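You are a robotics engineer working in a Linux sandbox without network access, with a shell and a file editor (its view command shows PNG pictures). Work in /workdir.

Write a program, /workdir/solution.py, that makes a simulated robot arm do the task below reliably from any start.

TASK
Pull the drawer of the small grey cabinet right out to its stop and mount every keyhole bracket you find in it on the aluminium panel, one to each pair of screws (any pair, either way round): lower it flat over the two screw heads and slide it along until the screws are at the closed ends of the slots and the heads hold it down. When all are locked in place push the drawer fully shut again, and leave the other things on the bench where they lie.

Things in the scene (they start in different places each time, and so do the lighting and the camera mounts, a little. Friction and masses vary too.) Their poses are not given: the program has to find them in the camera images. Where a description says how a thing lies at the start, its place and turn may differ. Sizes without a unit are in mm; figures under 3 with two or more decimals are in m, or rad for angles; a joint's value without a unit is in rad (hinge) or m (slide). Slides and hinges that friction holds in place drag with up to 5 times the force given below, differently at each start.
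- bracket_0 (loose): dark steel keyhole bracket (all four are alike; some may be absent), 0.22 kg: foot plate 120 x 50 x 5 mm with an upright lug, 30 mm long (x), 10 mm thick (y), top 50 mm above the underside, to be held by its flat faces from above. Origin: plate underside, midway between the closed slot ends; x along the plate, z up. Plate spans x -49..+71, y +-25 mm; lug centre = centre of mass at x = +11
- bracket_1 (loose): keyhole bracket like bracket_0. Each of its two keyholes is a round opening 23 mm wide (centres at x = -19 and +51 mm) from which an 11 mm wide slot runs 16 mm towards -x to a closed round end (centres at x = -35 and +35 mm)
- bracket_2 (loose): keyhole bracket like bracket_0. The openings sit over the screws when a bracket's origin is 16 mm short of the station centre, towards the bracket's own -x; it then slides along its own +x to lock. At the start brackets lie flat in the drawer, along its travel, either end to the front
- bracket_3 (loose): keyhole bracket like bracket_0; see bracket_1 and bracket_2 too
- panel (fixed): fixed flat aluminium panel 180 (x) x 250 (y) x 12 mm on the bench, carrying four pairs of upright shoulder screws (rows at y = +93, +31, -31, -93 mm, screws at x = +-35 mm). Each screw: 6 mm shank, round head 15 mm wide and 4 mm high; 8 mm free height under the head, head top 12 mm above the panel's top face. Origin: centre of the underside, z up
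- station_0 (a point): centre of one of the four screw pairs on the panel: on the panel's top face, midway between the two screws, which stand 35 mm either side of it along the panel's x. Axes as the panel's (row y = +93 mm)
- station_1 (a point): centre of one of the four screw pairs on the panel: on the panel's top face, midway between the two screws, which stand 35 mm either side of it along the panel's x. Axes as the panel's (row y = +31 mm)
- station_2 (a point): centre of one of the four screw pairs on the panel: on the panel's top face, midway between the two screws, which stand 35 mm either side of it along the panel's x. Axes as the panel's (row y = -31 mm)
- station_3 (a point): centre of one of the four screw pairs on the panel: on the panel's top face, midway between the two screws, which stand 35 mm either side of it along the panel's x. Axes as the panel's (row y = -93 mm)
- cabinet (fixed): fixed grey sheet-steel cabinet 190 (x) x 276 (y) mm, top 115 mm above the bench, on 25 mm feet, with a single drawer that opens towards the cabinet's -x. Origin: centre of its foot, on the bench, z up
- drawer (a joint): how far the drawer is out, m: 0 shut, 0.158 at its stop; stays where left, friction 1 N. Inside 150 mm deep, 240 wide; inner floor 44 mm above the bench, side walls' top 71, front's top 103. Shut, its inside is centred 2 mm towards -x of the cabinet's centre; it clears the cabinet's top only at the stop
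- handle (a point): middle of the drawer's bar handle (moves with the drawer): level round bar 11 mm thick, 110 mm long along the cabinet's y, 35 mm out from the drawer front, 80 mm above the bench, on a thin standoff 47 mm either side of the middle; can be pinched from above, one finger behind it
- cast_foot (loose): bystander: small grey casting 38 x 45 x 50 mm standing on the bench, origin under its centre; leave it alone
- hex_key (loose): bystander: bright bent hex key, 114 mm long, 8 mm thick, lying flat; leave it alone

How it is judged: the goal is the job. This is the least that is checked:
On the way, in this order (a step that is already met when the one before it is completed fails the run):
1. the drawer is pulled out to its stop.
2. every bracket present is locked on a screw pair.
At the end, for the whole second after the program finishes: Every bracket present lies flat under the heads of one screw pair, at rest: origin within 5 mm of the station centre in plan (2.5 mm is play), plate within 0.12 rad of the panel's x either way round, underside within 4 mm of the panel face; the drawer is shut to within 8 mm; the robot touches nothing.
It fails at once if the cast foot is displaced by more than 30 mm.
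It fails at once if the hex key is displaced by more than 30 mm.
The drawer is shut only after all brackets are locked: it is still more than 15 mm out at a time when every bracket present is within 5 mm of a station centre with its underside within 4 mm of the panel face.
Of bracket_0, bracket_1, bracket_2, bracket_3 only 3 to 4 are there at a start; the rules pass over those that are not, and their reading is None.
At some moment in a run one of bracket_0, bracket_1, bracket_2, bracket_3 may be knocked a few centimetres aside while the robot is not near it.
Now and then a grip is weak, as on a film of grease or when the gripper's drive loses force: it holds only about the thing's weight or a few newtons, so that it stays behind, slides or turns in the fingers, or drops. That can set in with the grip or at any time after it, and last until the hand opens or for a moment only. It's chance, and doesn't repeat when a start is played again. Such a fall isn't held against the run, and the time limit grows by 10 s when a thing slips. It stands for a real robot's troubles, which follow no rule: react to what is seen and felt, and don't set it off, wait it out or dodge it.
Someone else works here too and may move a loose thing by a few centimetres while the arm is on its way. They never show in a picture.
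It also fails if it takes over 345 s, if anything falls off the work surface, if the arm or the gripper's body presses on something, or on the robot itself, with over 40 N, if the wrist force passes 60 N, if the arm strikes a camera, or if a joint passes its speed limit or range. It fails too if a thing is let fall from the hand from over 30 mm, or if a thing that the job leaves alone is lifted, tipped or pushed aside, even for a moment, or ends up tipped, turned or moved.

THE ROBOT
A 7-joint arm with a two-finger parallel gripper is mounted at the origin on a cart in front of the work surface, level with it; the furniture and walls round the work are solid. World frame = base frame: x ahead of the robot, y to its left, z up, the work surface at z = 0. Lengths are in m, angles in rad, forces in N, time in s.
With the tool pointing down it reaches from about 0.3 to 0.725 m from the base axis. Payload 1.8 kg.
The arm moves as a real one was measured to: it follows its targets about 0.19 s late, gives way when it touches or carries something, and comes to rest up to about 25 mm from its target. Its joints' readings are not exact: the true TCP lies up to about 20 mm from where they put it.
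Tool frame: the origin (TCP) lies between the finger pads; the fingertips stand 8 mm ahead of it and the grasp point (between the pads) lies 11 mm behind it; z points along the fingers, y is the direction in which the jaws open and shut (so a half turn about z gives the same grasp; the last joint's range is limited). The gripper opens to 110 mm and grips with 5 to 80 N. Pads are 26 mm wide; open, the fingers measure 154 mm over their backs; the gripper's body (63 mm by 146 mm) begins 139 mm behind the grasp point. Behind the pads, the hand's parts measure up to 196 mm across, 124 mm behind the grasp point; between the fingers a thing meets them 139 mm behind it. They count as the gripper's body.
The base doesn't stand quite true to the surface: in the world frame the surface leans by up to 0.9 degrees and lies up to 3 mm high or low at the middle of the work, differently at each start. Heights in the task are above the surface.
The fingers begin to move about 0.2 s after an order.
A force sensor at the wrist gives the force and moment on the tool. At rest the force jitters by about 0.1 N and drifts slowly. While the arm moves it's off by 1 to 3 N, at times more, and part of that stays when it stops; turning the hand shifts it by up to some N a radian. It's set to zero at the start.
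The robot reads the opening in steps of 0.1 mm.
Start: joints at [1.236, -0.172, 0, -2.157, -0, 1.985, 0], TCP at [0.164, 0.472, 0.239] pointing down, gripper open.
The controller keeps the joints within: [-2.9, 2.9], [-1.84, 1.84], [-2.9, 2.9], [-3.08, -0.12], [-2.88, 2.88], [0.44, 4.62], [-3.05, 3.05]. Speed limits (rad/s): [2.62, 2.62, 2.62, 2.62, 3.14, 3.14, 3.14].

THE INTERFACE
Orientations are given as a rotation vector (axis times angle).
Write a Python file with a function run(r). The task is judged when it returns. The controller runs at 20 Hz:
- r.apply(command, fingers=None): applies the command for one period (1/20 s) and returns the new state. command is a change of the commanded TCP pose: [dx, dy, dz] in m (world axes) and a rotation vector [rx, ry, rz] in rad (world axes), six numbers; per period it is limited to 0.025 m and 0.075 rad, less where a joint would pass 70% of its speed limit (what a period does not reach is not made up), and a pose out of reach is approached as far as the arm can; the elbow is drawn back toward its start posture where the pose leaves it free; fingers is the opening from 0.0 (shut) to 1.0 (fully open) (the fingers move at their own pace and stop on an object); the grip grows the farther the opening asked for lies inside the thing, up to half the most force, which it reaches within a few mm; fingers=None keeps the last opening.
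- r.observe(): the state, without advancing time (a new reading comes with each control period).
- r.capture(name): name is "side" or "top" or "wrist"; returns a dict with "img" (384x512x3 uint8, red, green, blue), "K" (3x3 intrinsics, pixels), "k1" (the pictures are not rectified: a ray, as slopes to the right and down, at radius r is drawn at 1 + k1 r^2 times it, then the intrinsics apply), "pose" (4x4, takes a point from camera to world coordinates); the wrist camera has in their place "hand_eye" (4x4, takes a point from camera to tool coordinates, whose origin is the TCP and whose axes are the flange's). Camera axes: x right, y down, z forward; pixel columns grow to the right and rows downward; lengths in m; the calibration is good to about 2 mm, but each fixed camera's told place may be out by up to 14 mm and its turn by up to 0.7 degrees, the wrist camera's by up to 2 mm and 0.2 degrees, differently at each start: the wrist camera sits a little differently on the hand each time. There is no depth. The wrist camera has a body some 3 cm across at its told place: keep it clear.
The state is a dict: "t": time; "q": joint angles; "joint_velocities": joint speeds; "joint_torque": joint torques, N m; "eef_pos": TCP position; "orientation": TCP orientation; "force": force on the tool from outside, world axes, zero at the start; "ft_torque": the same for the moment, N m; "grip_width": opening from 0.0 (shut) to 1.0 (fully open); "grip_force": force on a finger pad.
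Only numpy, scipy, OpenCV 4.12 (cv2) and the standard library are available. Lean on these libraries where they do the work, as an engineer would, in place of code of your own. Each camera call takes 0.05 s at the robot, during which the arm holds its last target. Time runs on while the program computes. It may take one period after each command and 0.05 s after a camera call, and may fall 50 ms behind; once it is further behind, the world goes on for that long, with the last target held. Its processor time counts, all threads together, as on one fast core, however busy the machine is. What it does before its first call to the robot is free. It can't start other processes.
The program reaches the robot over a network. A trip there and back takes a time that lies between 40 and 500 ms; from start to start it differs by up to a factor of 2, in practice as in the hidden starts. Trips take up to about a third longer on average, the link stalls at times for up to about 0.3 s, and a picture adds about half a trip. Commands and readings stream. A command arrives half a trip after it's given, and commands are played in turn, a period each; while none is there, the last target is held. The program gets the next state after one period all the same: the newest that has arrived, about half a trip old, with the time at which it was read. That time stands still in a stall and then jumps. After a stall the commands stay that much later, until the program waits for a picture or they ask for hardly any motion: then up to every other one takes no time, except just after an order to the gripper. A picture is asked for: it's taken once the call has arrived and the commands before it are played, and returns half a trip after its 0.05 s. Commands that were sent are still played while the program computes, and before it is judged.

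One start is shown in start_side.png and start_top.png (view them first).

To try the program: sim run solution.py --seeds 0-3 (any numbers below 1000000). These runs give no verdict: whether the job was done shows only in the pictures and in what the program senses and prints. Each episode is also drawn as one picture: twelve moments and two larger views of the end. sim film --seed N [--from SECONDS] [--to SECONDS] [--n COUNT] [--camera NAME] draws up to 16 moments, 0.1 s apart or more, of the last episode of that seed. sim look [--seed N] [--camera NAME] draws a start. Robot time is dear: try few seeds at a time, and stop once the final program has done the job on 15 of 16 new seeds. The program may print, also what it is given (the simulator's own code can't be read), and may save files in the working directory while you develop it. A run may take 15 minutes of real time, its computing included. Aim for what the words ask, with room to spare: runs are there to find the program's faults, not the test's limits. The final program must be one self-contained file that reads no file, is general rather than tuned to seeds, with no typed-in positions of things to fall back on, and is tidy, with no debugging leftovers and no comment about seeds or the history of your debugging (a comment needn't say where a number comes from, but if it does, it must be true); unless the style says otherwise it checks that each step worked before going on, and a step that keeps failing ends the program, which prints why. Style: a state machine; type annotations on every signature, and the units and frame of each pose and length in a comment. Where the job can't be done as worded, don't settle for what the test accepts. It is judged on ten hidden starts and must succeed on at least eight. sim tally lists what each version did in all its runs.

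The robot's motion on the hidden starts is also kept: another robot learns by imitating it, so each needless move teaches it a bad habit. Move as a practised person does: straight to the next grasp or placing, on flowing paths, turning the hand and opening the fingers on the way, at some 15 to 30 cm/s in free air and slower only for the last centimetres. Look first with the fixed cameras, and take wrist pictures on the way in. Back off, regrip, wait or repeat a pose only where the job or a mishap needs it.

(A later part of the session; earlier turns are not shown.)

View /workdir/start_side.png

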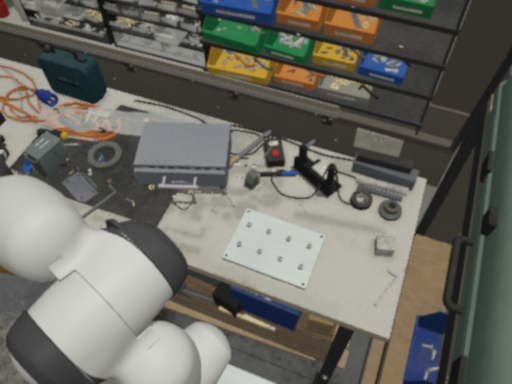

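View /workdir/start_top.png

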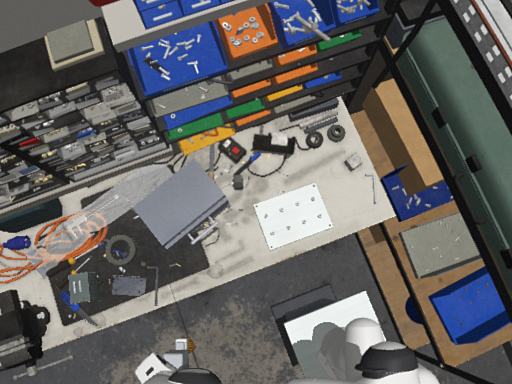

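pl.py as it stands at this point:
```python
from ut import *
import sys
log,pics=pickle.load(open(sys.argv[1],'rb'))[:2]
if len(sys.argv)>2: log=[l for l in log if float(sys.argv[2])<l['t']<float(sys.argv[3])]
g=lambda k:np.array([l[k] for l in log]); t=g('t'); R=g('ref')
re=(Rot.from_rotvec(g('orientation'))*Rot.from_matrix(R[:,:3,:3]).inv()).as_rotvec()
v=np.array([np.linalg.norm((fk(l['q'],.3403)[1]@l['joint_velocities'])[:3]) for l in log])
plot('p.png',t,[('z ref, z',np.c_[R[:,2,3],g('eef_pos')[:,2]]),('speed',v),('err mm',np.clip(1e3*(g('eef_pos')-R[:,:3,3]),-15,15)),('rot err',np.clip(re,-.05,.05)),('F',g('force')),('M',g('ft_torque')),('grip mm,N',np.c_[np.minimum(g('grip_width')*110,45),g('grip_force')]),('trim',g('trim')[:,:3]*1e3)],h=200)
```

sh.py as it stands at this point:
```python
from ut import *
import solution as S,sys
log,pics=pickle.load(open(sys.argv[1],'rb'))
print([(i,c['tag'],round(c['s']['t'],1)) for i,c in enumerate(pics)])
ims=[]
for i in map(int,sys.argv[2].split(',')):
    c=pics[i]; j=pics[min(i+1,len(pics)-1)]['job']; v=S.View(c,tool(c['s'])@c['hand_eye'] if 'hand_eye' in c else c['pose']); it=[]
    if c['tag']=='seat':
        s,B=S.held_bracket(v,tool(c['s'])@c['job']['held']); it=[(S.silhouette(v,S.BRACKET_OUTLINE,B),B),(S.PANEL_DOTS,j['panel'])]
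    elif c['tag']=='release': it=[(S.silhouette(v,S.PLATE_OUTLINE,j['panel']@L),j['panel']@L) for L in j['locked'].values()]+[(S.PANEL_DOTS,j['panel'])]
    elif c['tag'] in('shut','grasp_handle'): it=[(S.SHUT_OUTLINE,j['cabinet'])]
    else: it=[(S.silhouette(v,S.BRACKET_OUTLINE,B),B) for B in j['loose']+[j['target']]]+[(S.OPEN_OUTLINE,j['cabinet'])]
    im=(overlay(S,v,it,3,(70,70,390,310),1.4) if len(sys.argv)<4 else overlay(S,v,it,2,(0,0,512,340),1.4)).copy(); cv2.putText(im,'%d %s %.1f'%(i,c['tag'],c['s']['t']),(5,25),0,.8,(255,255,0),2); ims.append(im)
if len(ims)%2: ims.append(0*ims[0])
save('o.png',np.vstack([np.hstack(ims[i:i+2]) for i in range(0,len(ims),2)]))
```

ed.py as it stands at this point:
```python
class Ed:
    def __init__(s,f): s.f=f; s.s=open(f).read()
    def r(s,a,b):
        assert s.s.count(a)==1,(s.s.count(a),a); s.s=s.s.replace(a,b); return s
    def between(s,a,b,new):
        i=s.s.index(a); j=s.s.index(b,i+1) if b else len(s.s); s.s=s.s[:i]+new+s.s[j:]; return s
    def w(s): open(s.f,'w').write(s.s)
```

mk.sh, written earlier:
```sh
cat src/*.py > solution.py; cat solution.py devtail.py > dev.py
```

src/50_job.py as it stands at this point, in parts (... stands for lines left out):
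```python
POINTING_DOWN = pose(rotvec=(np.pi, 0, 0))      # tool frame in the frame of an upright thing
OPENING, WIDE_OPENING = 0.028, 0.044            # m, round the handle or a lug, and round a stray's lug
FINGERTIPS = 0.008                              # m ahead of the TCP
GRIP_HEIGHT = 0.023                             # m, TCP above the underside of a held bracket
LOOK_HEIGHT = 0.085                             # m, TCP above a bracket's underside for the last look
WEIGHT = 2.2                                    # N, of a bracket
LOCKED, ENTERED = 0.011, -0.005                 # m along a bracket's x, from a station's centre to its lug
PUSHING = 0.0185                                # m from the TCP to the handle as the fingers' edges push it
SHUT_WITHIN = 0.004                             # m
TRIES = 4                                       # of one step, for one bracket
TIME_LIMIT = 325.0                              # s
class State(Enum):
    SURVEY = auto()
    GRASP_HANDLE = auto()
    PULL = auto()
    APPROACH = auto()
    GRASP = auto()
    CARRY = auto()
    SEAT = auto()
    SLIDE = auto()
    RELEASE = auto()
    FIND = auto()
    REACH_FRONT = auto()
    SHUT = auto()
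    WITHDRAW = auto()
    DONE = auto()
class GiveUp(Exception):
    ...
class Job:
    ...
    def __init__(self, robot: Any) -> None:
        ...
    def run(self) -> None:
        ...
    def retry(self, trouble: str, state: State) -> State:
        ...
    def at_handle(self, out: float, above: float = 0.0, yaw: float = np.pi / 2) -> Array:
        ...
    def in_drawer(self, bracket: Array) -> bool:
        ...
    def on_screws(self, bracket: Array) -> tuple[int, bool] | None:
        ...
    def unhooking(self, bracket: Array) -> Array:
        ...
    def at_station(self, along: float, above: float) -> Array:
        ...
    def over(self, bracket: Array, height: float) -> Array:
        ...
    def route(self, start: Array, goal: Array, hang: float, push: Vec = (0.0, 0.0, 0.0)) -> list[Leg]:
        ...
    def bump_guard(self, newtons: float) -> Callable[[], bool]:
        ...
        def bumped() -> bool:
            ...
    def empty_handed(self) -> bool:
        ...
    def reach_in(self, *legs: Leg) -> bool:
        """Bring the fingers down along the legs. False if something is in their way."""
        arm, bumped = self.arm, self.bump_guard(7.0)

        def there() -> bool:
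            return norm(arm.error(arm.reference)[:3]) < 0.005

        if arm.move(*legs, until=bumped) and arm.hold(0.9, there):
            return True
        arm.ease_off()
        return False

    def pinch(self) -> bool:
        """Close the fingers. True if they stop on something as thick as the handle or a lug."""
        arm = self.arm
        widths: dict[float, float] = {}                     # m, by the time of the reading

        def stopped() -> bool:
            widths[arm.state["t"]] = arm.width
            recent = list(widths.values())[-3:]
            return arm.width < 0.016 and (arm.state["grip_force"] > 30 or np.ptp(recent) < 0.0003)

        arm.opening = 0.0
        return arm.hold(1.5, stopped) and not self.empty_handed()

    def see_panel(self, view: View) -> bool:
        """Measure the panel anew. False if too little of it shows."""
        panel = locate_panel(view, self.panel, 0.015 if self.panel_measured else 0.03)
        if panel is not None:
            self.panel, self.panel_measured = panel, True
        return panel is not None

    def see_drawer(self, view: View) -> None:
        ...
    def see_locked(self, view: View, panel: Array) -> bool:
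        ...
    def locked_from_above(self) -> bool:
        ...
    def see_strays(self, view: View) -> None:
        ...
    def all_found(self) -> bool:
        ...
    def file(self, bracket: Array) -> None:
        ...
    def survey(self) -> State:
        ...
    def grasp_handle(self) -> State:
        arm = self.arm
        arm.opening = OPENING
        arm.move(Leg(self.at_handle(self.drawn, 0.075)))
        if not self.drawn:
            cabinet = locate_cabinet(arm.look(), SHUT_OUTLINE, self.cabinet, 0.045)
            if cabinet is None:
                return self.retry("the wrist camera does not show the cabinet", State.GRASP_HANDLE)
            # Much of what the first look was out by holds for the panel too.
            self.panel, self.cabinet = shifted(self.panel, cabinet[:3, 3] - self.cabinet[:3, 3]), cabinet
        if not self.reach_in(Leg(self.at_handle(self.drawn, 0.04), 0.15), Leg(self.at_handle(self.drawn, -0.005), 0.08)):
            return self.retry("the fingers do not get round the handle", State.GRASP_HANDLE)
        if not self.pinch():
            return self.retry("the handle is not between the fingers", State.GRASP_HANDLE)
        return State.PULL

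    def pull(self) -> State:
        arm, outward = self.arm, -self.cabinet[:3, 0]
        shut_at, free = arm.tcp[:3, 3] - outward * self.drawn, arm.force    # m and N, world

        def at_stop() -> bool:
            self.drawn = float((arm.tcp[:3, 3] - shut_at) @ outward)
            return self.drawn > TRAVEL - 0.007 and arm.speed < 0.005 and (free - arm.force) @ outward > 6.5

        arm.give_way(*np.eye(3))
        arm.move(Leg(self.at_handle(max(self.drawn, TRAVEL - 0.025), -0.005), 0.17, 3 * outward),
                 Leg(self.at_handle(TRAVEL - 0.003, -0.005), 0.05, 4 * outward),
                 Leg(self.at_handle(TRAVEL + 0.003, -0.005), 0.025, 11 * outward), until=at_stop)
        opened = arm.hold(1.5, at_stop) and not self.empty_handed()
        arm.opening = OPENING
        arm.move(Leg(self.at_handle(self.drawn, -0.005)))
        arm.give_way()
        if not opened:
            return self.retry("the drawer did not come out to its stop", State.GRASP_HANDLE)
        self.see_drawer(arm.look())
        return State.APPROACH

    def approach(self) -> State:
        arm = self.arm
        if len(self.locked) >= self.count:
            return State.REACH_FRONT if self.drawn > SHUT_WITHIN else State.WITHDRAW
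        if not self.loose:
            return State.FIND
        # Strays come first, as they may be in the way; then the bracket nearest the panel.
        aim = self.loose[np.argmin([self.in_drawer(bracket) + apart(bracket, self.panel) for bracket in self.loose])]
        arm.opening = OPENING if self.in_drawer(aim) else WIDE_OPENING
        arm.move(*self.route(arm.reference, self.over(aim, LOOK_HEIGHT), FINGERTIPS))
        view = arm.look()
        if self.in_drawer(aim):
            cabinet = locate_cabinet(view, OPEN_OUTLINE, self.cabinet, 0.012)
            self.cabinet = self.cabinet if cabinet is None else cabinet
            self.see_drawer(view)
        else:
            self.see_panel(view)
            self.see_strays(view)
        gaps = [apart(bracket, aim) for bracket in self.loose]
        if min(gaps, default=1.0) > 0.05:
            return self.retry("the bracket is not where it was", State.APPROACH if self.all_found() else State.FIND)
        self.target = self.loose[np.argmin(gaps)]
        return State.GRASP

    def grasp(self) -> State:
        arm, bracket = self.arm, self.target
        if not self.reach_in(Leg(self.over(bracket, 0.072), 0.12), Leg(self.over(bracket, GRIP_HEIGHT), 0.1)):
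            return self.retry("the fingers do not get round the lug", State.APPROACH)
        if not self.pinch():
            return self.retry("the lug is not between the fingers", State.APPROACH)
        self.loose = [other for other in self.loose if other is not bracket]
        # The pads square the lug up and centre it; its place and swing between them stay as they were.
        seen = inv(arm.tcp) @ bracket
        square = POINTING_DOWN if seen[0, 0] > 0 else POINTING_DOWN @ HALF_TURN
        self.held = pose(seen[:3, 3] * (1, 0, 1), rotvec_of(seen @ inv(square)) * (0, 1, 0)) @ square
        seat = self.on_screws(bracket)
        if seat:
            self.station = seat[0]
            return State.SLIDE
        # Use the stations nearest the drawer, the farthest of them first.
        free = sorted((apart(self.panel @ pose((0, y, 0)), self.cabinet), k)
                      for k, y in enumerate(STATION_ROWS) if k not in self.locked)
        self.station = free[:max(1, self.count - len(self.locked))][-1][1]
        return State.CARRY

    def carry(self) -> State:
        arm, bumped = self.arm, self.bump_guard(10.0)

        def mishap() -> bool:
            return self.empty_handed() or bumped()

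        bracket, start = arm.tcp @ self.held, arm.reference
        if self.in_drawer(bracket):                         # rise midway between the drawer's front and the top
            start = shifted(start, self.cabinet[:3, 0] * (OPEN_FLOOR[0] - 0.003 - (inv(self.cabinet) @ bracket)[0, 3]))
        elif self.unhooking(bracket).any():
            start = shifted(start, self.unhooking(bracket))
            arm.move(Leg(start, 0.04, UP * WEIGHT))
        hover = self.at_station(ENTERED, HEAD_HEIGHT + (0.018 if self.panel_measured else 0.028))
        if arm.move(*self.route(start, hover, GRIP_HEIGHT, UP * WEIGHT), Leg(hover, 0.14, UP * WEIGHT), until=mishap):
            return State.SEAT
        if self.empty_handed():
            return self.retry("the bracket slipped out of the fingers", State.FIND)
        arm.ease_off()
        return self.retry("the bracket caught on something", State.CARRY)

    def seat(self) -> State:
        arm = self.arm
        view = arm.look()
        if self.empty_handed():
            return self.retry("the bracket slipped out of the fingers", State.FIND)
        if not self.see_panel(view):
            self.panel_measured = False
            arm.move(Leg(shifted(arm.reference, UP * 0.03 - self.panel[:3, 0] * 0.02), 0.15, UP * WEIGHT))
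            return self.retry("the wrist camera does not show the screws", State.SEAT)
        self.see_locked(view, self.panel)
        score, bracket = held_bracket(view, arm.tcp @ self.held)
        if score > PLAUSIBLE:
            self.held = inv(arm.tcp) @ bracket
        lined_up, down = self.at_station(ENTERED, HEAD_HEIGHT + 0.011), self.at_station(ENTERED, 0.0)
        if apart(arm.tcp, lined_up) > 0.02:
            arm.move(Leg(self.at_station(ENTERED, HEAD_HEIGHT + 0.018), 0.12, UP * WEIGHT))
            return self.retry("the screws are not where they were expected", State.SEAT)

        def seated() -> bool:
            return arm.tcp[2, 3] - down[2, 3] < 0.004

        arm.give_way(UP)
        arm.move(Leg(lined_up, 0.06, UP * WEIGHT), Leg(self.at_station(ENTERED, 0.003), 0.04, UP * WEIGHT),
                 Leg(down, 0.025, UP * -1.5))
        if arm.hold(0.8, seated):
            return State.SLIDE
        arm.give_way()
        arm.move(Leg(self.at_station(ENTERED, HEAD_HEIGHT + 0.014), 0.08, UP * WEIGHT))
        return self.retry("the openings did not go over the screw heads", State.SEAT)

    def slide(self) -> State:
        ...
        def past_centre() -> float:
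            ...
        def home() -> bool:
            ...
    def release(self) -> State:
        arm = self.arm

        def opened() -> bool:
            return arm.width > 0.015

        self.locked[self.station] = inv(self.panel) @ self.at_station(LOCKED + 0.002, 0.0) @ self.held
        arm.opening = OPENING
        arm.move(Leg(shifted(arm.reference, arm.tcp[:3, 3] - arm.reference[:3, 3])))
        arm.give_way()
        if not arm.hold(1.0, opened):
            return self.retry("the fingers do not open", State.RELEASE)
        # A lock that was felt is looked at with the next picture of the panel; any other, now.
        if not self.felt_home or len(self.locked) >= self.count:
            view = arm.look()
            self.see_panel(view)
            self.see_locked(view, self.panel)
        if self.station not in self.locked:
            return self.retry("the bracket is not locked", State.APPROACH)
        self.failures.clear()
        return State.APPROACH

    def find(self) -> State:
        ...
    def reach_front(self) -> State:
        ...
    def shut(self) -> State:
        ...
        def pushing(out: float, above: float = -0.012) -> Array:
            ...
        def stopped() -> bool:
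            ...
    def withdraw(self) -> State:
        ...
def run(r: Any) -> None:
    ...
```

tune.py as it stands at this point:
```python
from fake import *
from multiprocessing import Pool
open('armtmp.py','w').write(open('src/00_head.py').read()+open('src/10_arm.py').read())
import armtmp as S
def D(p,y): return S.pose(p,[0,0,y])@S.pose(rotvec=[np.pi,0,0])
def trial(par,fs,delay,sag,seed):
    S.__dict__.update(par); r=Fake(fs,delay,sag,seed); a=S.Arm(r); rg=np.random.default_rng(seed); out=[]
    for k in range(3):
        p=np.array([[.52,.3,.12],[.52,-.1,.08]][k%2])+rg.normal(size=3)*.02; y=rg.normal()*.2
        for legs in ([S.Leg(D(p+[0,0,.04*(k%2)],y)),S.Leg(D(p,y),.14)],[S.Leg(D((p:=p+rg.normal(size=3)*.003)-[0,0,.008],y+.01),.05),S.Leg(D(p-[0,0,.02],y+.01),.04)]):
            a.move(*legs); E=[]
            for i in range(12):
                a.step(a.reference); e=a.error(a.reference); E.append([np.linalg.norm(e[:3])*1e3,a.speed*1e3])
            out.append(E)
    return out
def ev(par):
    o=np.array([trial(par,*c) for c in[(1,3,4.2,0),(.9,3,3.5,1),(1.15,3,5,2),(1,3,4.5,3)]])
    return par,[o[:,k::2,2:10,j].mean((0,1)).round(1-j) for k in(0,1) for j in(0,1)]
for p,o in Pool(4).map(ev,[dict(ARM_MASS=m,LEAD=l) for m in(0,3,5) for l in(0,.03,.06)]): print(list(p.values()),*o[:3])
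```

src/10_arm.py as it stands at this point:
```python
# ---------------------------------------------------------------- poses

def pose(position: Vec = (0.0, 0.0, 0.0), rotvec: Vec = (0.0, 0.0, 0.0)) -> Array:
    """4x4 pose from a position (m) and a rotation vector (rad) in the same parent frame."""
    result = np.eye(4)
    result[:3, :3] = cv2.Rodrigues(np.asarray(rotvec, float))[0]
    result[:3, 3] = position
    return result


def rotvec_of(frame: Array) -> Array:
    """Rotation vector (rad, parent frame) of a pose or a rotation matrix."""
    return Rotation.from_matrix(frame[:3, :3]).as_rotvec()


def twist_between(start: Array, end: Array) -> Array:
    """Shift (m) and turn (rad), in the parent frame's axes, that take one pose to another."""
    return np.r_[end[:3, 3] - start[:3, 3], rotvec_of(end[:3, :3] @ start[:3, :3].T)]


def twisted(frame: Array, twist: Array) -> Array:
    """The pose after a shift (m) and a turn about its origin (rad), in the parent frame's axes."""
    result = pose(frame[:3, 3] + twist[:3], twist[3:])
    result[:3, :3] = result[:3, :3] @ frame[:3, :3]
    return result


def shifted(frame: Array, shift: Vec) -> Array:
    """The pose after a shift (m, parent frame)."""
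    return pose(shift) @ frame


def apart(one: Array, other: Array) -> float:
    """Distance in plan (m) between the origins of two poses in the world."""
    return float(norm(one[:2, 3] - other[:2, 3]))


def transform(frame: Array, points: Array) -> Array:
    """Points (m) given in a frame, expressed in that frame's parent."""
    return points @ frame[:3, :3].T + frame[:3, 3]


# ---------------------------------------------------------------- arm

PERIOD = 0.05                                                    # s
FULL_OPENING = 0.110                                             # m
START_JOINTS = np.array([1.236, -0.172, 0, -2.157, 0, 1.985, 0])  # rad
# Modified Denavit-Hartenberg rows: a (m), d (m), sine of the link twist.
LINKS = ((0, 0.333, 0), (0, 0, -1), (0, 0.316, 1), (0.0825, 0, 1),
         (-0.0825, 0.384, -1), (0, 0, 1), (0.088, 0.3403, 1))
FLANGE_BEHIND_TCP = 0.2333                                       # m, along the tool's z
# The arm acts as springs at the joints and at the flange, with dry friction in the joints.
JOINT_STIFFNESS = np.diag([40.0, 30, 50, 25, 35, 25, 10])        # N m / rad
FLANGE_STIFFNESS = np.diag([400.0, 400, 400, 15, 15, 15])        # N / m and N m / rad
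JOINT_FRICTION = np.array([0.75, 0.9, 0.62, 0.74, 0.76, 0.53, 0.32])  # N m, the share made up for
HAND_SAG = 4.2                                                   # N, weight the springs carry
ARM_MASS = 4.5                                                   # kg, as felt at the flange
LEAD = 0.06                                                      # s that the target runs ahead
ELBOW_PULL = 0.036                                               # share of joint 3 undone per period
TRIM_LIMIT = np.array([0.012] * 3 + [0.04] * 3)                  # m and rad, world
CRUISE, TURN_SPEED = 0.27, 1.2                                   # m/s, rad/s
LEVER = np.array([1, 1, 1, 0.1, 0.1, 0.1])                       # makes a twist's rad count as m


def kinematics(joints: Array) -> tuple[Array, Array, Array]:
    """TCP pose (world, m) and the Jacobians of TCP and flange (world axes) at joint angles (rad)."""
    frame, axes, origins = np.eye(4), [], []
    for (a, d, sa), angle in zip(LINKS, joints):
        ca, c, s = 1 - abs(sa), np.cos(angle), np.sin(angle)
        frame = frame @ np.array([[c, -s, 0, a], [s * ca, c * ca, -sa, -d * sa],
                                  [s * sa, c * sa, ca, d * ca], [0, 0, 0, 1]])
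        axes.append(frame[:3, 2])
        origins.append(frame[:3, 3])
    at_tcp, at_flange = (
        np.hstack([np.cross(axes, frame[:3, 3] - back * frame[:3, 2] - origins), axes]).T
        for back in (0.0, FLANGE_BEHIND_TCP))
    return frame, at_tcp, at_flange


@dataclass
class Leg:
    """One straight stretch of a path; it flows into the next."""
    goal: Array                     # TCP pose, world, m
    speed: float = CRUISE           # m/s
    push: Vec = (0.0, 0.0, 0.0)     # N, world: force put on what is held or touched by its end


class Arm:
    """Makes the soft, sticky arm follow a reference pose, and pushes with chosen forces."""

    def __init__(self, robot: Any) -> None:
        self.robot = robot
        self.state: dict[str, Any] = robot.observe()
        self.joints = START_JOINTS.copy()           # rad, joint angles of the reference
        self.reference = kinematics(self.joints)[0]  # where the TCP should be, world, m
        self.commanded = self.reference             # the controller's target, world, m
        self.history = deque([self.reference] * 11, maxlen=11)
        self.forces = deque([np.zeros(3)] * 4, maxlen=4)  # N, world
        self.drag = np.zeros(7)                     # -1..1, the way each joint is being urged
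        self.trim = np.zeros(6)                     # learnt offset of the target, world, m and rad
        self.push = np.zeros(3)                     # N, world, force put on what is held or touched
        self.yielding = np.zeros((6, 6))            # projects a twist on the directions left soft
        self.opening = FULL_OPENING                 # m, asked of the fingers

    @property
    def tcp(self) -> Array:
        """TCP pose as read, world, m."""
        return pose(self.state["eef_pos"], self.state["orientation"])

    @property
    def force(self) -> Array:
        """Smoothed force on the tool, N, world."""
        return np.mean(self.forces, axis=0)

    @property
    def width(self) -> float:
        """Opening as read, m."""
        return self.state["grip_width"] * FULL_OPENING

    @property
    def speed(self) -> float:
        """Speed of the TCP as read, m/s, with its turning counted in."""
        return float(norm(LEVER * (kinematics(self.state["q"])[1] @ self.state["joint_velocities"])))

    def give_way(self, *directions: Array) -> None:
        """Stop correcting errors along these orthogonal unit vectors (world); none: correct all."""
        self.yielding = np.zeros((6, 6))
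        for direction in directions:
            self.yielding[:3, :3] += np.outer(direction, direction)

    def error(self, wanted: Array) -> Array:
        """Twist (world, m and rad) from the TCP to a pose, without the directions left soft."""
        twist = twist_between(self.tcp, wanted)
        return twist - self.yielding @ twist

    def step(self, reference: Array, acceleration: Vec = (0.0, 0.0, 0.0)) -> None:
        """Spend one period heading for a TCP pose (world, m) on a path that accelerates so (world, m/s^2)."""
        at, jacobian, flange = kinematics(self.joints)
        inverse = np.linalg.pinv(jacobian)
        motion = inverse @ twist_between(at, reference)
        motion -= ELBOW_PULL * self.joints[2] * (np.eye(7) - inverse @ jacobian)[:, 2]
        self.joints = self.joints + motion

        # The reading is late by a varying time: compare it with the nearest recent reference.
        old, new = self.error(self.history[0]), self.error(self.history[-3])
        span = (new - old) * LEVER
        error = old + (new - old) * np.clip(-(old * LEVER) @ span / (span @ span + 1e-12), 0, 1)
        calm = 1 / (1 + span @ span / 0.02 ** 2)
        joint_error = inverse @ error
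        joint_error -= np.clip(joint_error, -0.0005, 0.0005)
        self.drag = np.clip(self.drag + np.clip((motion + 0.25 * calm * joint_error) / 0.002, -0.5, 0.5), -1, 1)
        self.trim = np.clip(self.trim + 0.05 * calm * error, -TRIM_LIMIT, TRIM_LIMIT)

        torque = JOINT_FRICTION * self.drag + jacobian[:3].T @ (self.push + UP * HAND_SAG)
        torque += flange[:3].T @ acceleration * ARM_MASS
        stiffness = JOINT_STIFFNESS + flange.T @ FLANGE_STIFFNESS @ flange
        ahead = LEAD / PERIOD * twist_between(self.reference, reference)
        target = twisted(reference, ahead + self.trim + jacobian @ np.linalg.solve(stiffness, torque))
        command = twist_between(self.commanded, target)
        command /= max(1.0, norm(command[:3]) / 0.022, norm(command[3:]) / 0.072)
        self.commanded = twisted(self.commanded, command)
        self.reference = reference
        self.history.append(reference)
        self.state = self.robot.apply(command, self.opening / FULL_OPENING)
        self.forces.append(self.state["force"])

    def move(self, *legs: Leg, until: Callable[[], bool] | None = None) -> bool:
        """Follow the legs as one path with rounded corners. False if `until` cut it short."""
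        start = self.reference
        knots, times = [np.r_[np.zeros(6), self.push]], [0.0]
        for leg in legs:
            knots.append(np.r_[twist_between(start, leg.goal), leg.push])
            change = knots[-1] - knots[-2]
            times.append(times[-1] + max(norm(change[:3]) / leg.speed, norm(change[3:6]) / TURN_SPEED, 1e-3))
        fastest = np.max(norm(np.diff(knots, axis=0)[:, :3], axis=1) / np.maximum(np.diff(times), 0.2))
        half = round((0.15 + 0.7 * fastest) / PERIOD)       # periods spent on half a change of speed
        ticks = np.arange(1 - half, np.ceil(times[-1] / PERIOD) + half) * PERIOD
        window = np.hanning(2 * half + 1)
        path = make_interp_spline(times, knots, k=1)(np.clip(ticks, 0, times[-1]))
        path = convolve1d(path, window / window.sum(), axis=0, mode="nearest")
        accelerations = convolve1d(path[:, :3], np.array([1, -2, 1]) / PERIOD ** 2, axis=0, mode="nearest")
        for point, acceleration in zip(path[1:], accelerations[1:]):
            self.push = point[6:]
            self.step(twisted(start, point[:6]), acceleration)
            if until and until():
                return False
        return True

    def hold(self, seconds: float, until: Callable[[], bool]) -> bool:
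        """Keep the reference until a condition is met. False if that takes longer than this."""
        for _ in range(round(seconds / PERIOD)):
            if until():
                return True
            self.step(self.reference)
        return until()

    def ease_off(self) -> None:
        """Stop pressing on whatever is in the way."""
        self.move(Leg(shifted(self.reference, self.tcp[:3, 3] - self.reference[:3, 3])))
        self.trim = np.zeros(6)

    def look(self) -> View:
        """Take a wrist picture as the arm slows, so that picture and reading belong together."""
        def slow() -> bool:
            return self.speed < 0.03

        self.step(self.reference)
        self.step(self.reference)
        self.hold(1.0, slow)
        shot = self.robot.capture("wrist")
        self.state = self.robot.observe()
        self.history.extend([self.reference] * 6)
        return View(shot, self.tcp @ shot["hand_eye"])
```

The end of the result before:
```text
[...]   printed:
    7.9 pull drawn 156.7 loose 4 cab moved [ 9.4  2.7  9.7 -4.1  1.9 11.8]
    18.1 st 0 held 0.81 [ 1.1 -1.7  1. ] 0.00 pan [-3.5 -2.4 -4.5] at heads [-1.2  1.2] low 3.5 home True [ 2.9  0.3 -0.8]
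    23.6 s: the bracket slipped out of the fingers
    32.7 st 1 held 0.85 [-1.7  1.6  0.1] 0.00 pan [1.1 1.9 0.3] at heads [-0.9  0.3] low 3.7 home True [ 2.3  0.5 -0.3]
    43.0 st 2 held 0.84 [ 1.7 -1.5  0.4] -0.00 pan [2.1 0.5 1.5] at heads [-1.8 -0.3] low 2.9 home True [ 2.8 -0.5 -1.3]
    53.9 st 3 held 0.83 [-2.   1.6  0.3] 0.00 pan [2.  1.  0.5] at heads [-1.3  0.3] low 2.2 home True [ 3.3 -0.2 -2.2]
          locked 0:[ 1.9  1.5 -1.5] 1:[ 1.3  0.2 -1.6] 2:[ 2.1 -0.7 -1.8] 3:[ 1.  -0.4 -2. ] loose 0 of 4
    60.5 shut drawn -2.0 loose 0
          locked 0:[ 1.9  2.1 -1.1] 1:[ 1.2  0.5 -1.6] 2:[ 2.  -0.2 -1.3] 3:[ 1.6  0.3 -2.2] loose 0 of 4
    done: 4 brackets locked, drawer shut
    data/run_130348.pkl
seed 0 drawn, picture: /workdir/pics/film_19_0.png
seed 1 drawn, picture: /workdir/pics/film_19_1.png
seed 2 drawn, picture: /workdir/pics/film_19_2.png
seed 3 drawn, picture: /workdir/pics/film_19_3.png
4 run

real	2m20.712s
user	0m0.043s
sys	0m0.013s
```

```bash
cd /workdir; python3 pl.py data/run_166551.pkl 19 44; python3 - <<'E'
import pickle
for f in ('166551','130348'):
    log,pics=pickle.load(open('data/run_%s.pkl'%f,'rb')); print([(i,c['tag'],round(c['s']['t'],1)) for i,c in enumerate(pics)])
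E
python3 sh.py data/run_166551.pkl 7,8,11,12 full
```

View /workdir/o.png

View /workdir/p.png

```text
[(0, 'survey', 0.2), (1, 'survey', 0.4), (2, 'grasp_handle', 3.2), (3, 'pull', 7.4), (4, 'approach', 9.9), (5, 'seat', 14.8), (6, 'approach', 21.0), (7, 'find', 23.9), (8, 'approach', 24.9), (9, 'seat', 29.6), (10, 'approach', 35.4), (11, 'find', 38.8), (12, 'approach', 40.0), (13, 'seat', 45.0), (14, 'approach', 51.1), (15, 'seat', 55.8), (16, 'release', 58.6), (17, 'reach_front', 61.7), (18, 'shut', 65.2), (19, 'shut', 65.4), (20, 'end', 65.6), (21, 'end', 65.8)]
[(0, 'survey', 0.2), (1, 'survey', 0.5), (2, 'grasp_handle', 3.5), (3, 'pull', 7.9), (4, 'approach', 10.6), (5, 'seat', 15.4), (6, 'approach', 21.2), (7, 'find', 24.3), (8, 'approach', 25.4), (9, 'seat', 30.2), (10, 'approach', 35.7), (11, 'seat', 40.5), (12, 'approach', 46.1), (13, 'seat', 50.8), (14, 'release', 53.9), (15, 'reach_front', 56.8), (16, 'shut', 60.5), (17, 'shut', 60.7), (18, 'end', 61.0), (19, 'end', 61.3)]
[(0, 'survey', 0.2), (1, 'survey', 0.4), (2, 'grasp_handle', 3.2), (3, 'pull', 7.4), (4, 'approach', 9.9), (5, 'seat', 14.8), (6, 'approach', 21.0), (7, 'find', 23.9), (8, 'approach', 24.9), (9, 'seat', 29.6), (10, 'approach', 35.4), (11, 'find', 38.8), (12, 'approach', 40.0), (13, 'seat', 45.0), (14, 'approach', 51.1), (15, 'seat', 55.8), (16, 'release', 58.6), (17, 'reach_front', 61.7), (18, 'shut', 65.2), (19, 'shut', 65.4), (20, 'end', 65.6), (21, 'end', 65.8)]
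```

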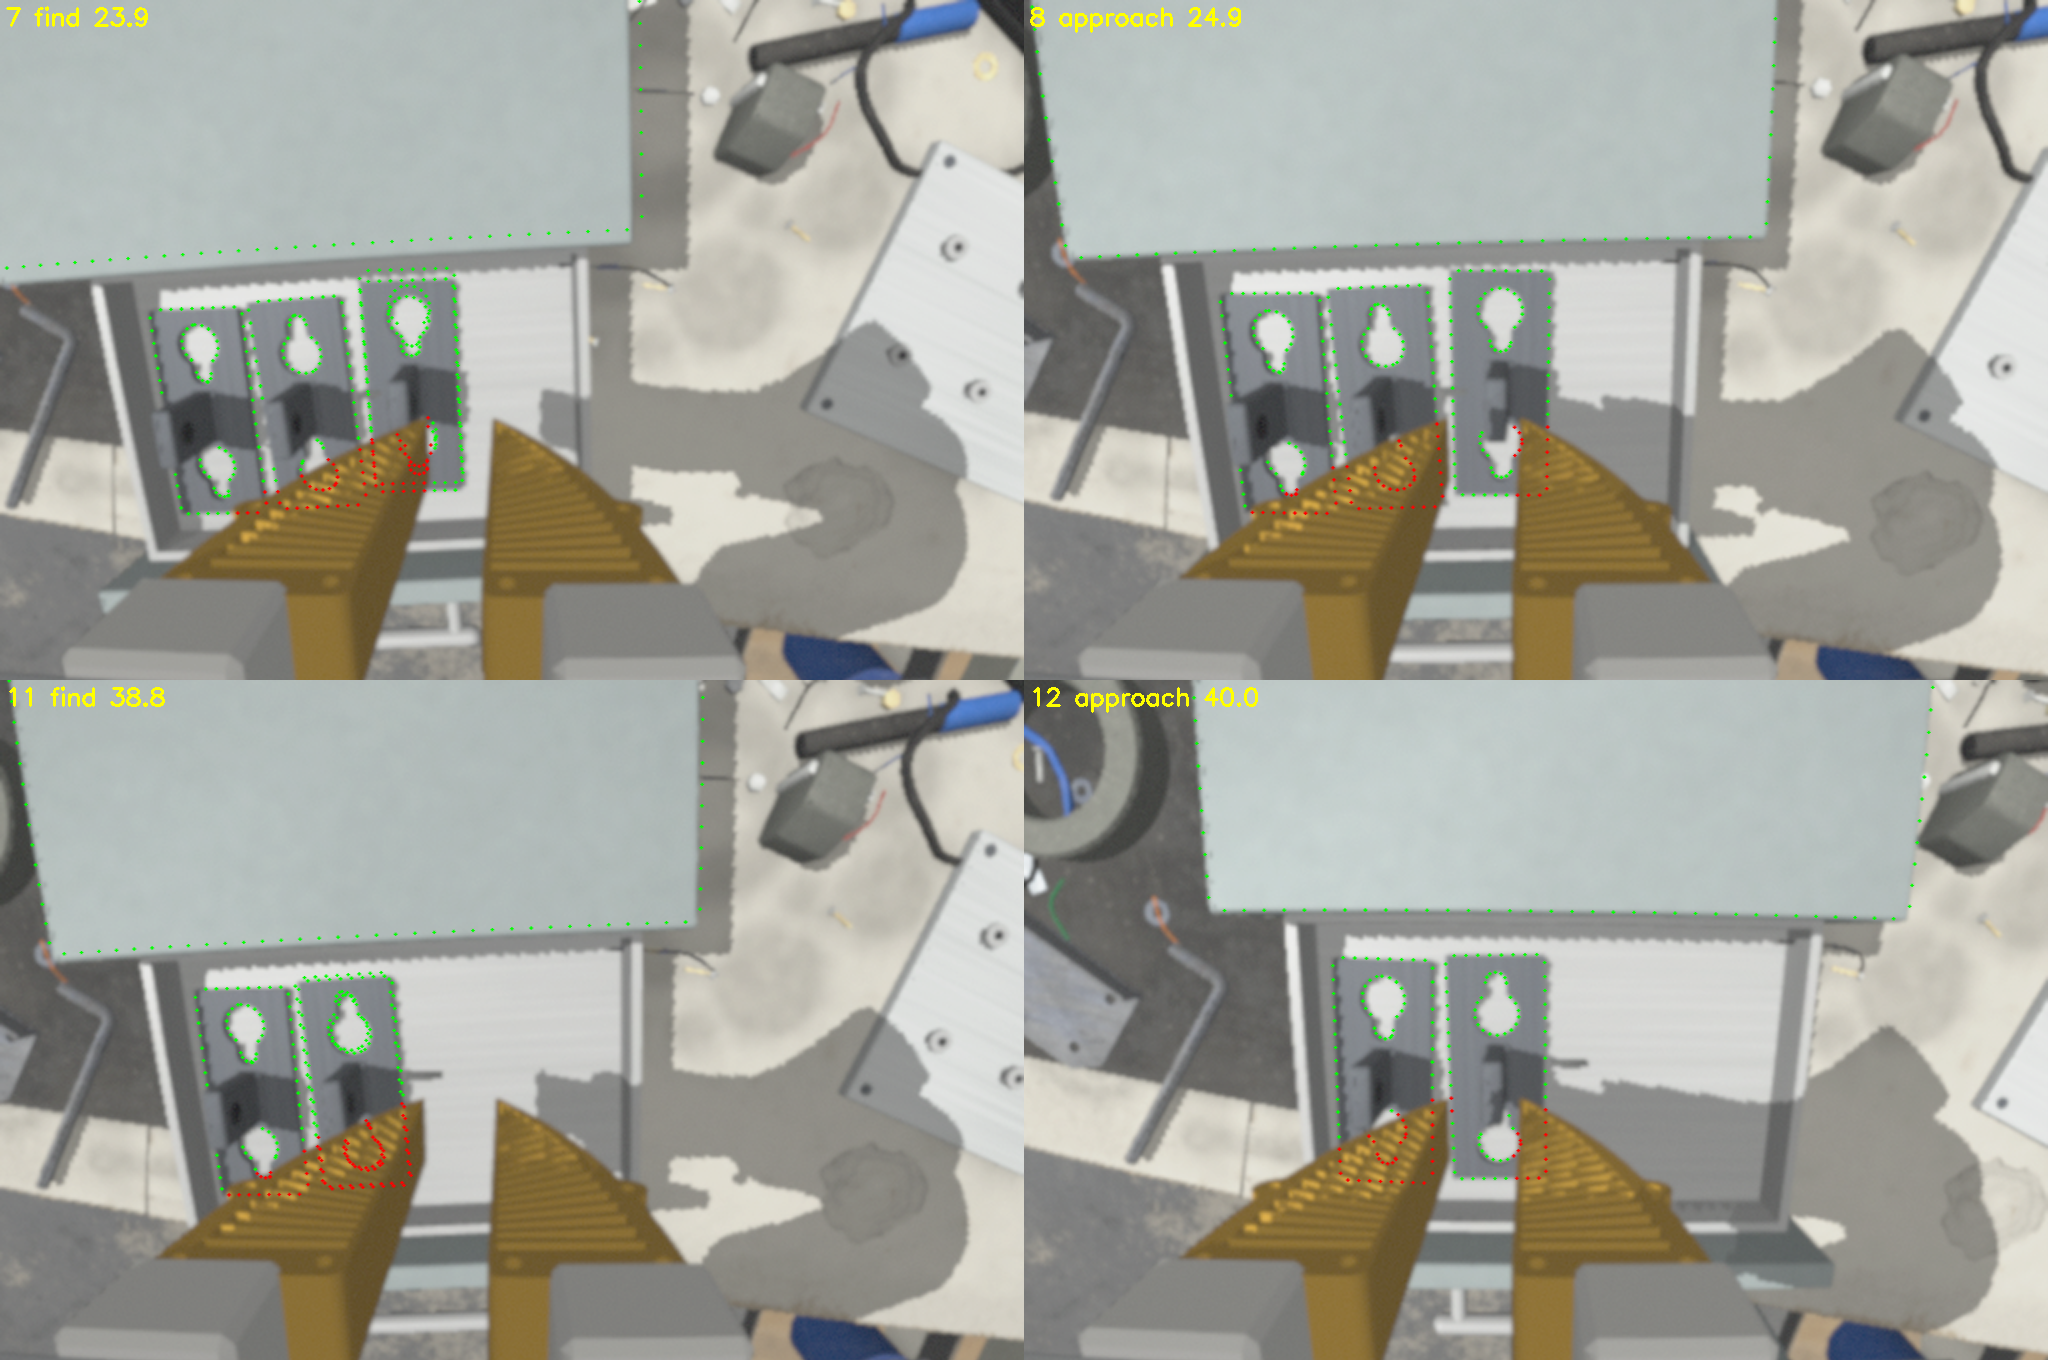

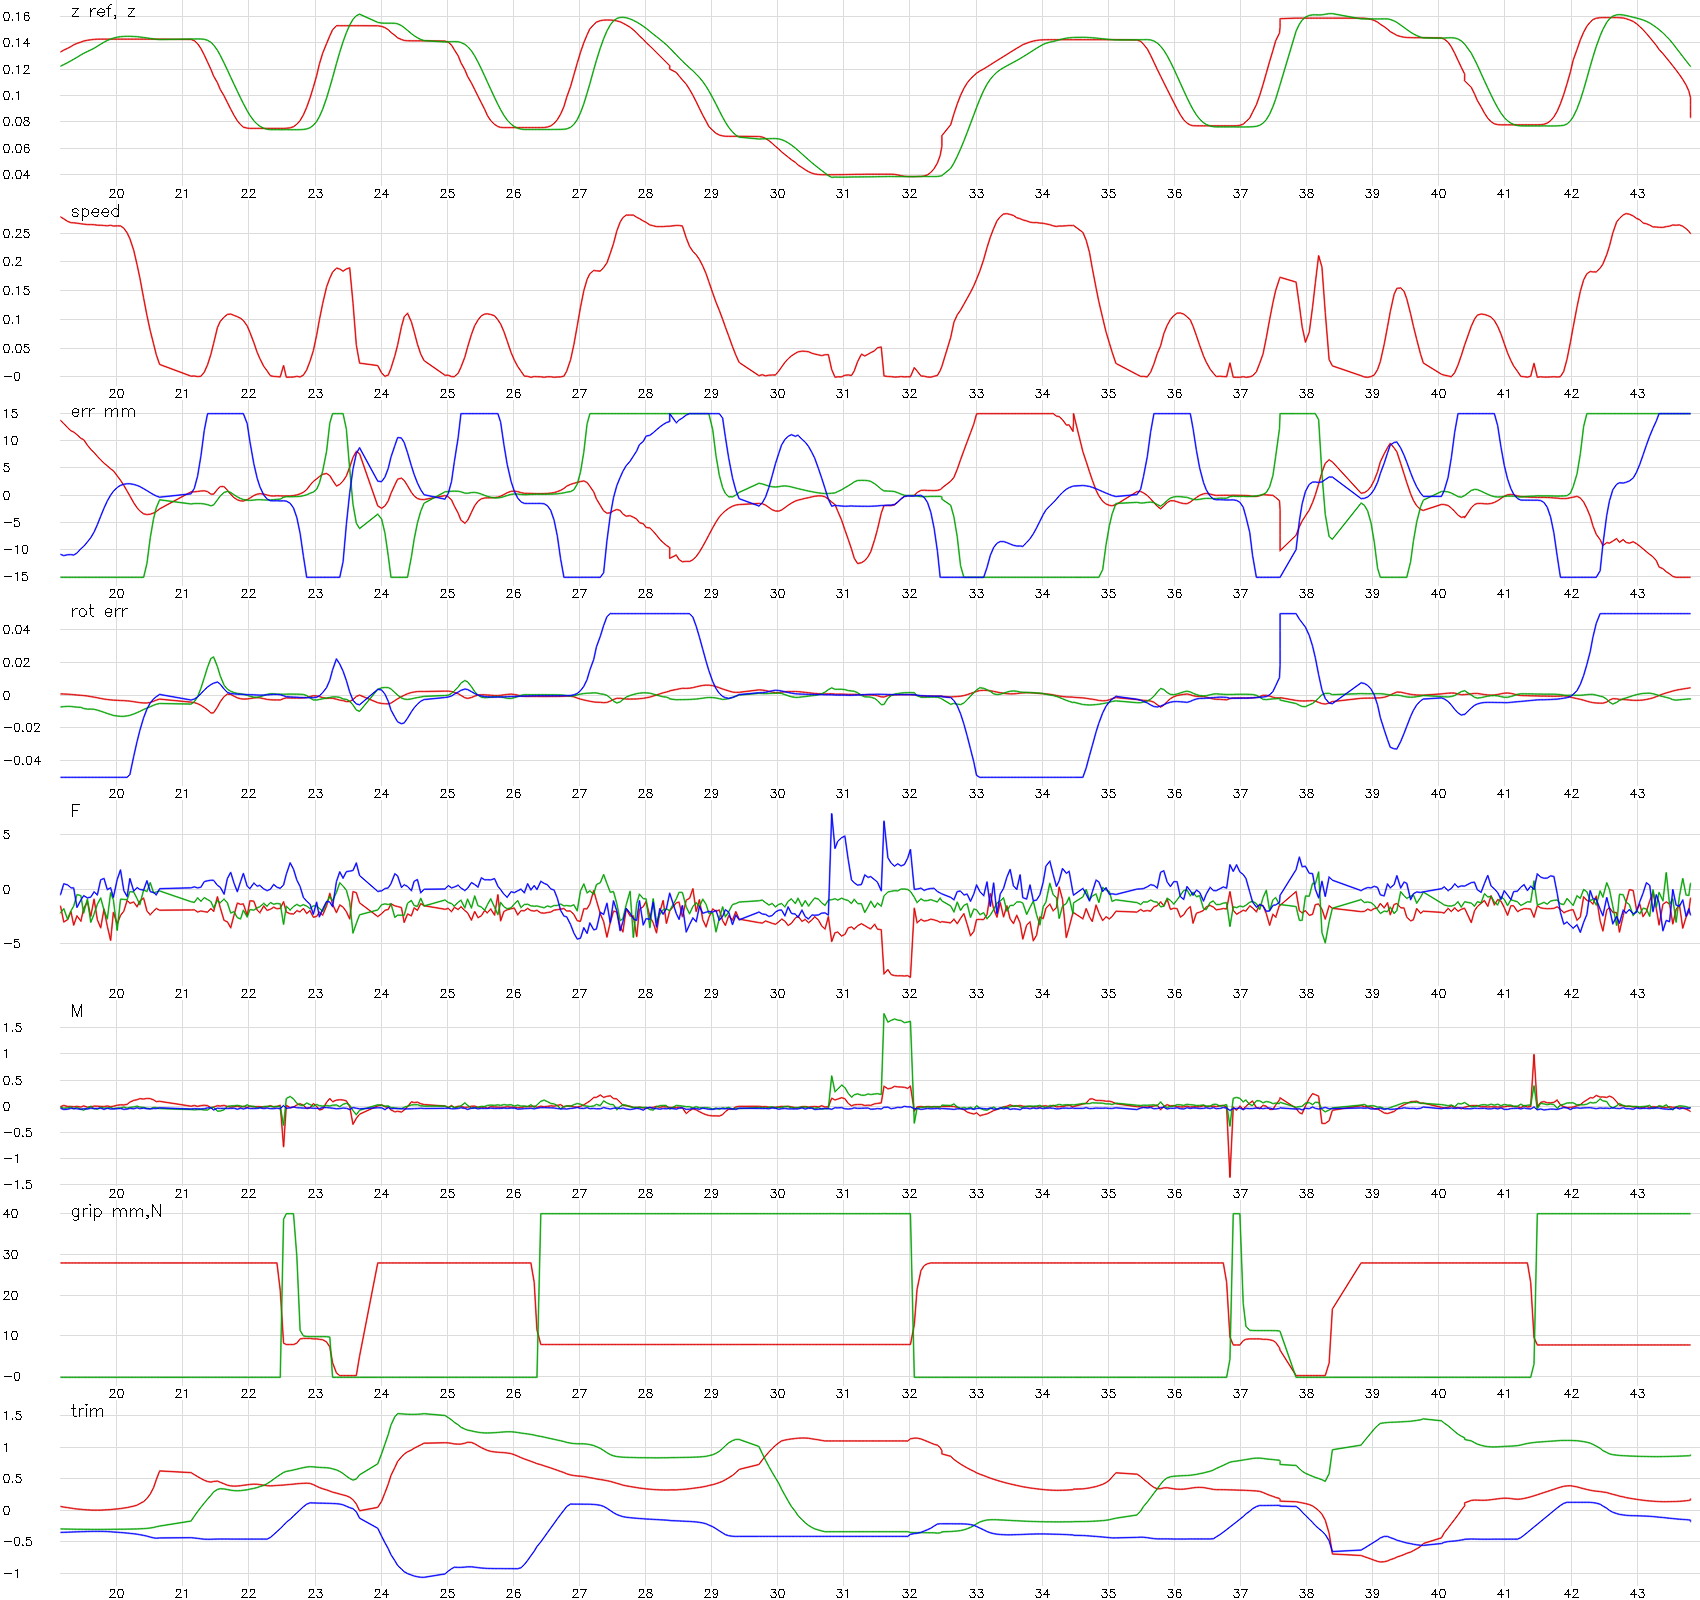

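```bash
cd /workdir; python3 - <<'E'
from ed import *
e=Ed('src/50_job.py')
e.r('''        arm, bumped = self.arm, self.bump_guard(10.0)

        def mishap() -> bool:
            return self.empty_handed() or bumped()
''','''        arm, bumped = self.arm, self.bump_guard(10.0)
        taken_at = self.over(self.target, GRIP_HEIGHT)      # TCP pose, world, m

        def weak_at_lift() -> bool:
            return arm.state["grip_force"] < 20 and apart(arm.reference, taken_at) < 0.015

        def mishap() -> bool:
            return self.empty_handed() or weak_at_lift() or bumped()
''')
e.r('''        arm.ease_off()
        return self.retry("the bracket caught''','''        if weak_at_lift():
            arm.move(Leg(taken_at, 0.1))
            self.let_go()
            self.loose.append(self.target)
            return self.retry("the grip went weak", State.GRASP)
        arm.ease_off()
        return self.retry("the bracket caught''')
e.r('''        if not self.reach_in(Leg(self.over(bracket, 0.072), 0.12), Leg(self.over(bracket, GRIP_HEIGHT), 0.1)):''','''        height = min(0.072, (inv(bracket) @ arm.reference)[2, 3])           # m up its z at which to be in line
        if not self.reach_in(Leg(self.over(bracket, height), 0.15), Leg(self.over(bracket, GRIP_HEIGHT), 0.11)):''')
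e.r('''    def see_panel(''','''    def let_go(self) -> None:
        """Stop pushing and open the fingers, without moving what they held."""
        arm = self.arm

        def opened() -> bool:
            return arm.width > 0.015

        arm.opening = OPENING
        arm.ease_off()
        arm.give_way()
        if not arm.hold(3.0, opened):
            raise GiveUp("the fingers do not open")

    def see_panel(''')
e.between('''        arm = self.arm

        def opened() -> bool:
            return arm.width > 0.015

        self.locked[''',"        # A lock that was felt",'''        self.let_go()
        self.locked[self.station] = inv(self.panel) @ self.at_station(LOCKED + 0.002, 0.0) @ self.held
''')
e.r('''            view = arm.look()
            self.see_panel(view)
            self.see_locked''','''            view = self.arm.look()
            self.see_panel(view)
            self.see_locked''')
e.r('''        arm.opening = OPENING
        arm.move(Leg(self.at_handle(self.drawn, -0.005)))
        arm.give_way()
''','''        self.let_go()
''')
e.w()
Ed('src/10_arm.py').r("self.reference[:3, 3])))\n        self.trim = np.zeros(6)\n","self.reference[:3, 3])))\n").r("Stop pressing on whatever is in the way.","Stop pressing on whatever is held or touched.").w()
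E
cat > droptail.py <<'E'
_d=dict(n=-1,at=None,rg=None)
def HOOK(s,f):
    j=s.job
    if _d['rg'] is None: _d['rg']=np.random.default_rng(int(abs(s.pics[0]['pose'][0,3])*1e7%1e6))
    if s.tag=='carry' and _d['n']<len(j.locked):
        _d['n']=len(j.locked); _d['dt']=int(_d['rg'].integers(10,46)); _d['at']=len(s.log)+_d['dt']
    if _d['at'] and _d['at']<=len(s.log)<_d['at']+4:
        if len(s.log)==_d['at']: print('   inject',_d['dt'],'pic',len(s.pics))
        return .0115/.11
    return f
E
echo 'cat dev.py droptail.py > drop.py' >> mk.sh; sh mk.sh; time sim run drop.py --seeds 4-7
```

```text
seed 4: ran (71.88 s, 3.52 s of it while the program computed)
  peaks (forces smoothed over 0.04 s; joint_speed as a share of its limit): {'wrist_N': 30.49, 'joint_speed': 0.39}
  printed:
    8.8 pull drawn 156.8 loose 3 cab moved [22.3 -3.  12.5 -5.6 10.7  4.5]
       inject 34 pic 5
    15.3 s: the bracket slipped out of the fingers
    23.6 s: a bracket is nowhere to be seen
    33.3 st 1 held 0.81 [-1.5  1.5  0.2] -0.00 pan [-2.2  0.3 -1.1] at heads [-0.8  0.5] low 1.3 home True [ 1.9  0.7 -0.8]
       inject 35 pic 12
    40.5 s: the bracket slipped out of the fingers
    49.1 s: a bracket is nowhere to be seen
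    54.4 s: the bracket caught on something
    58.7 s: the openings did not go over the screw heads
    61.5 s: the openings did not go over the screw heads
    64.4 s: the openings did not go over the screw heads
    67.2 s: the openings did not go over the screw heads
    GAVE UP the openings did not go over the screw heads held 0.17 [ 2.9 -1.2  0.1] 0.00 pan [-4.9 -0.6 -2.3] at heads [9.3 0.4] low 46.9 held 0.19 [ 3.1 -0.9  0.1] 0.00 pan [-0.3 -1.1 -0.2] at heads [9.2 1.4] low 47.1 held 0.19 [ 3.2 -1.   0.1] 0.00 pan [ 0.1 -0.1  0.1] at heads [9.1 1.3] low 47.0 held 0.15 [ 2.8 -1.   0.3] 0.00 pan [ 0.1 -0.2 -0.1] at heads [9.1 1.2] low 47.1 held 0.21 [ 3.1 -1.1  0.1] 0.00
    data/run_437206.pkl
seed 5: ran (46.6 s, 5.12 s of it while the program computed)
  peaks (forces smoothed over 0.04 s; joint_speed as a share of its limit): {'wrist_N': 11.83, 'joint_speed': 0.33}
  printed:
    7.7 pull drawn 158.3 loose 4 cab moved [14.9 -5.2 11.2  6.1 -9.9 42.8]
       inject 35 pic 5
    14.1 s: the bracket slipped out of the fingers
    20.2 s: the bracket is not where it was
    26.0 s: the bracket is not where it was
    32.0 s: the bracket is not where it was
    38.6 s: the bracket is not where it was
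    GAVE UP the bracket is not where it was
    data/run_84354.pkl
seed 6: ran (73.75 s, 1.39 s of it while the program computed)
  peaks (forces smoothed over 0.04 s; joint_speed as a share of its limit): {'wrist_N': 12.12, 'joint_speed': 0.39}; upsets: ['bracket_0 knocked at 20.5 s']
  printed:
    8.1 pull drawn 158.5 loose 4 cab moved [ 8.1 -9.7 13.4 -4.5 -1.5 15.8]
       inject 16 pic 5
    13.2 s: the grip went weak
    19.8 st 0 held 0.87 [ 0.9 -1.1 -0.2] 0.00 pan [-10.   -1.3  -1.6] at heads [-1.2  1.1] low 2.9 home True [ 2.5  0.4 -2.2]
       inject 28 pic 7
    26.6 s: the bracket slipped out of the fingers
    36.0 st 1 held 0.81 [-1.8  1.  -0.5] 0.00 pan [-5.3 -1.5 -1.1] at heads [-0.2  1.2] low 1.6 home True [ 1.5  0.4 -1.7]
       inject 40 pic 11
    43.4 s: the bracket slipped out of the fingers
    49.5 st 2 pan [0. 0. 0.] at heads [1.7 0.9] low 35.3 home True [ 2.  -0.6 -1.7]
       inject 19 pic 15
    55.6 s: the bracket slipped out of the fingers
    64.9 st 3 held 0.85 [-1.3  0.9 -0.9] 0.00 pan [2.4 2.8 0.3] at heads [-0.7 -0. ] low 2.3 home True [ 1.8 -0.3 -0.5]
          locked 0:[ 1.6 -2.4 -0.8] 1:[ 1.4  1.1 -0.6] 2:[ 1.5 -0.7  0.1] 3:[ 1.5  0.3 -0.2] loose 0 of 4
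    71.6 shut drawn -2.0 loose 0
          locked 0:[ 1.8 -2.1 -0.3] 1:[ 1.   1.1 -0.2] 2:[ 1.7 -0.7  0.4] 3:[ 1.1  0.4 -0.5] loose 0 of 4
    done: 4 brackets locked, drawer shut
    data/run_280197.pkl
seed 7: ran (98.6 s, 9.2 s of it while the program computed)
  peaks (forces smoothed over 0.04 s; joint_speed as a share of its limit): {'wrist_N': 14.16, 'joint_speed': 0.33}; upsets: ['bracket_1 knocked at 31.2 s']
  printed:
    7.4 pull drawn 157.0 loose 4 cab moved [ 12.5 -10.5  17.    3.3  -5.8  38. ]
       inject 44 pic 5
    15.0 s: the bracket slipped out of the fingers
    23.4 st 0 pan [0. 0. 0.] at heads [-1.6 -0.3] low 42.8 held 0.80 [-0.1 -1.9 -0.3] -0.00 pan [-2.   3.3 -2.2] at heads [-1.4  1. ] low 1.2 home True [ 1.8  1.4 -0.5]
       inject 16 pic 10
    29.3 s: the bracket slipped out of the fingers
    32.1 s: the bracket is not where it was
    39.9 s: a bracket is nowhere to be seen
    50.7 st 1 held 0.82 [ 1.6 -2.1 -0.2] 0.00 pan [-1.5 -0.1 -0.6] at heads [-0.8  1.1] low 1.9 home True [ 2.   0.6 -0.6]
       inject 19 pic 19
    57.2 s: the bracket slipped out of the fingers
    64.8 s: a bracket is nowhere to be seen
    72.7 s: a bracket is nowhere to be seen
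    80.5 s: a bracket is nowhere to be seen
    88.5 s: a bracket is nowhere to be seen
    GAVE UP a bracket is nowhere to be seen
    data/run_164679.pkl
seed 4 drawn, picture: /workdir/pics/film_23_4.png
seed 5 drawn, picture: /workdir/pics/film_23_5.png
seed 6 drawn, picture: /workdir/pics/film_23_6.png
seed 7 drawn, picture: /workdir/pics/film_23_7.png
4 run

real	2m54.875s
user	0m0.029s
sys	0m0.009s
```

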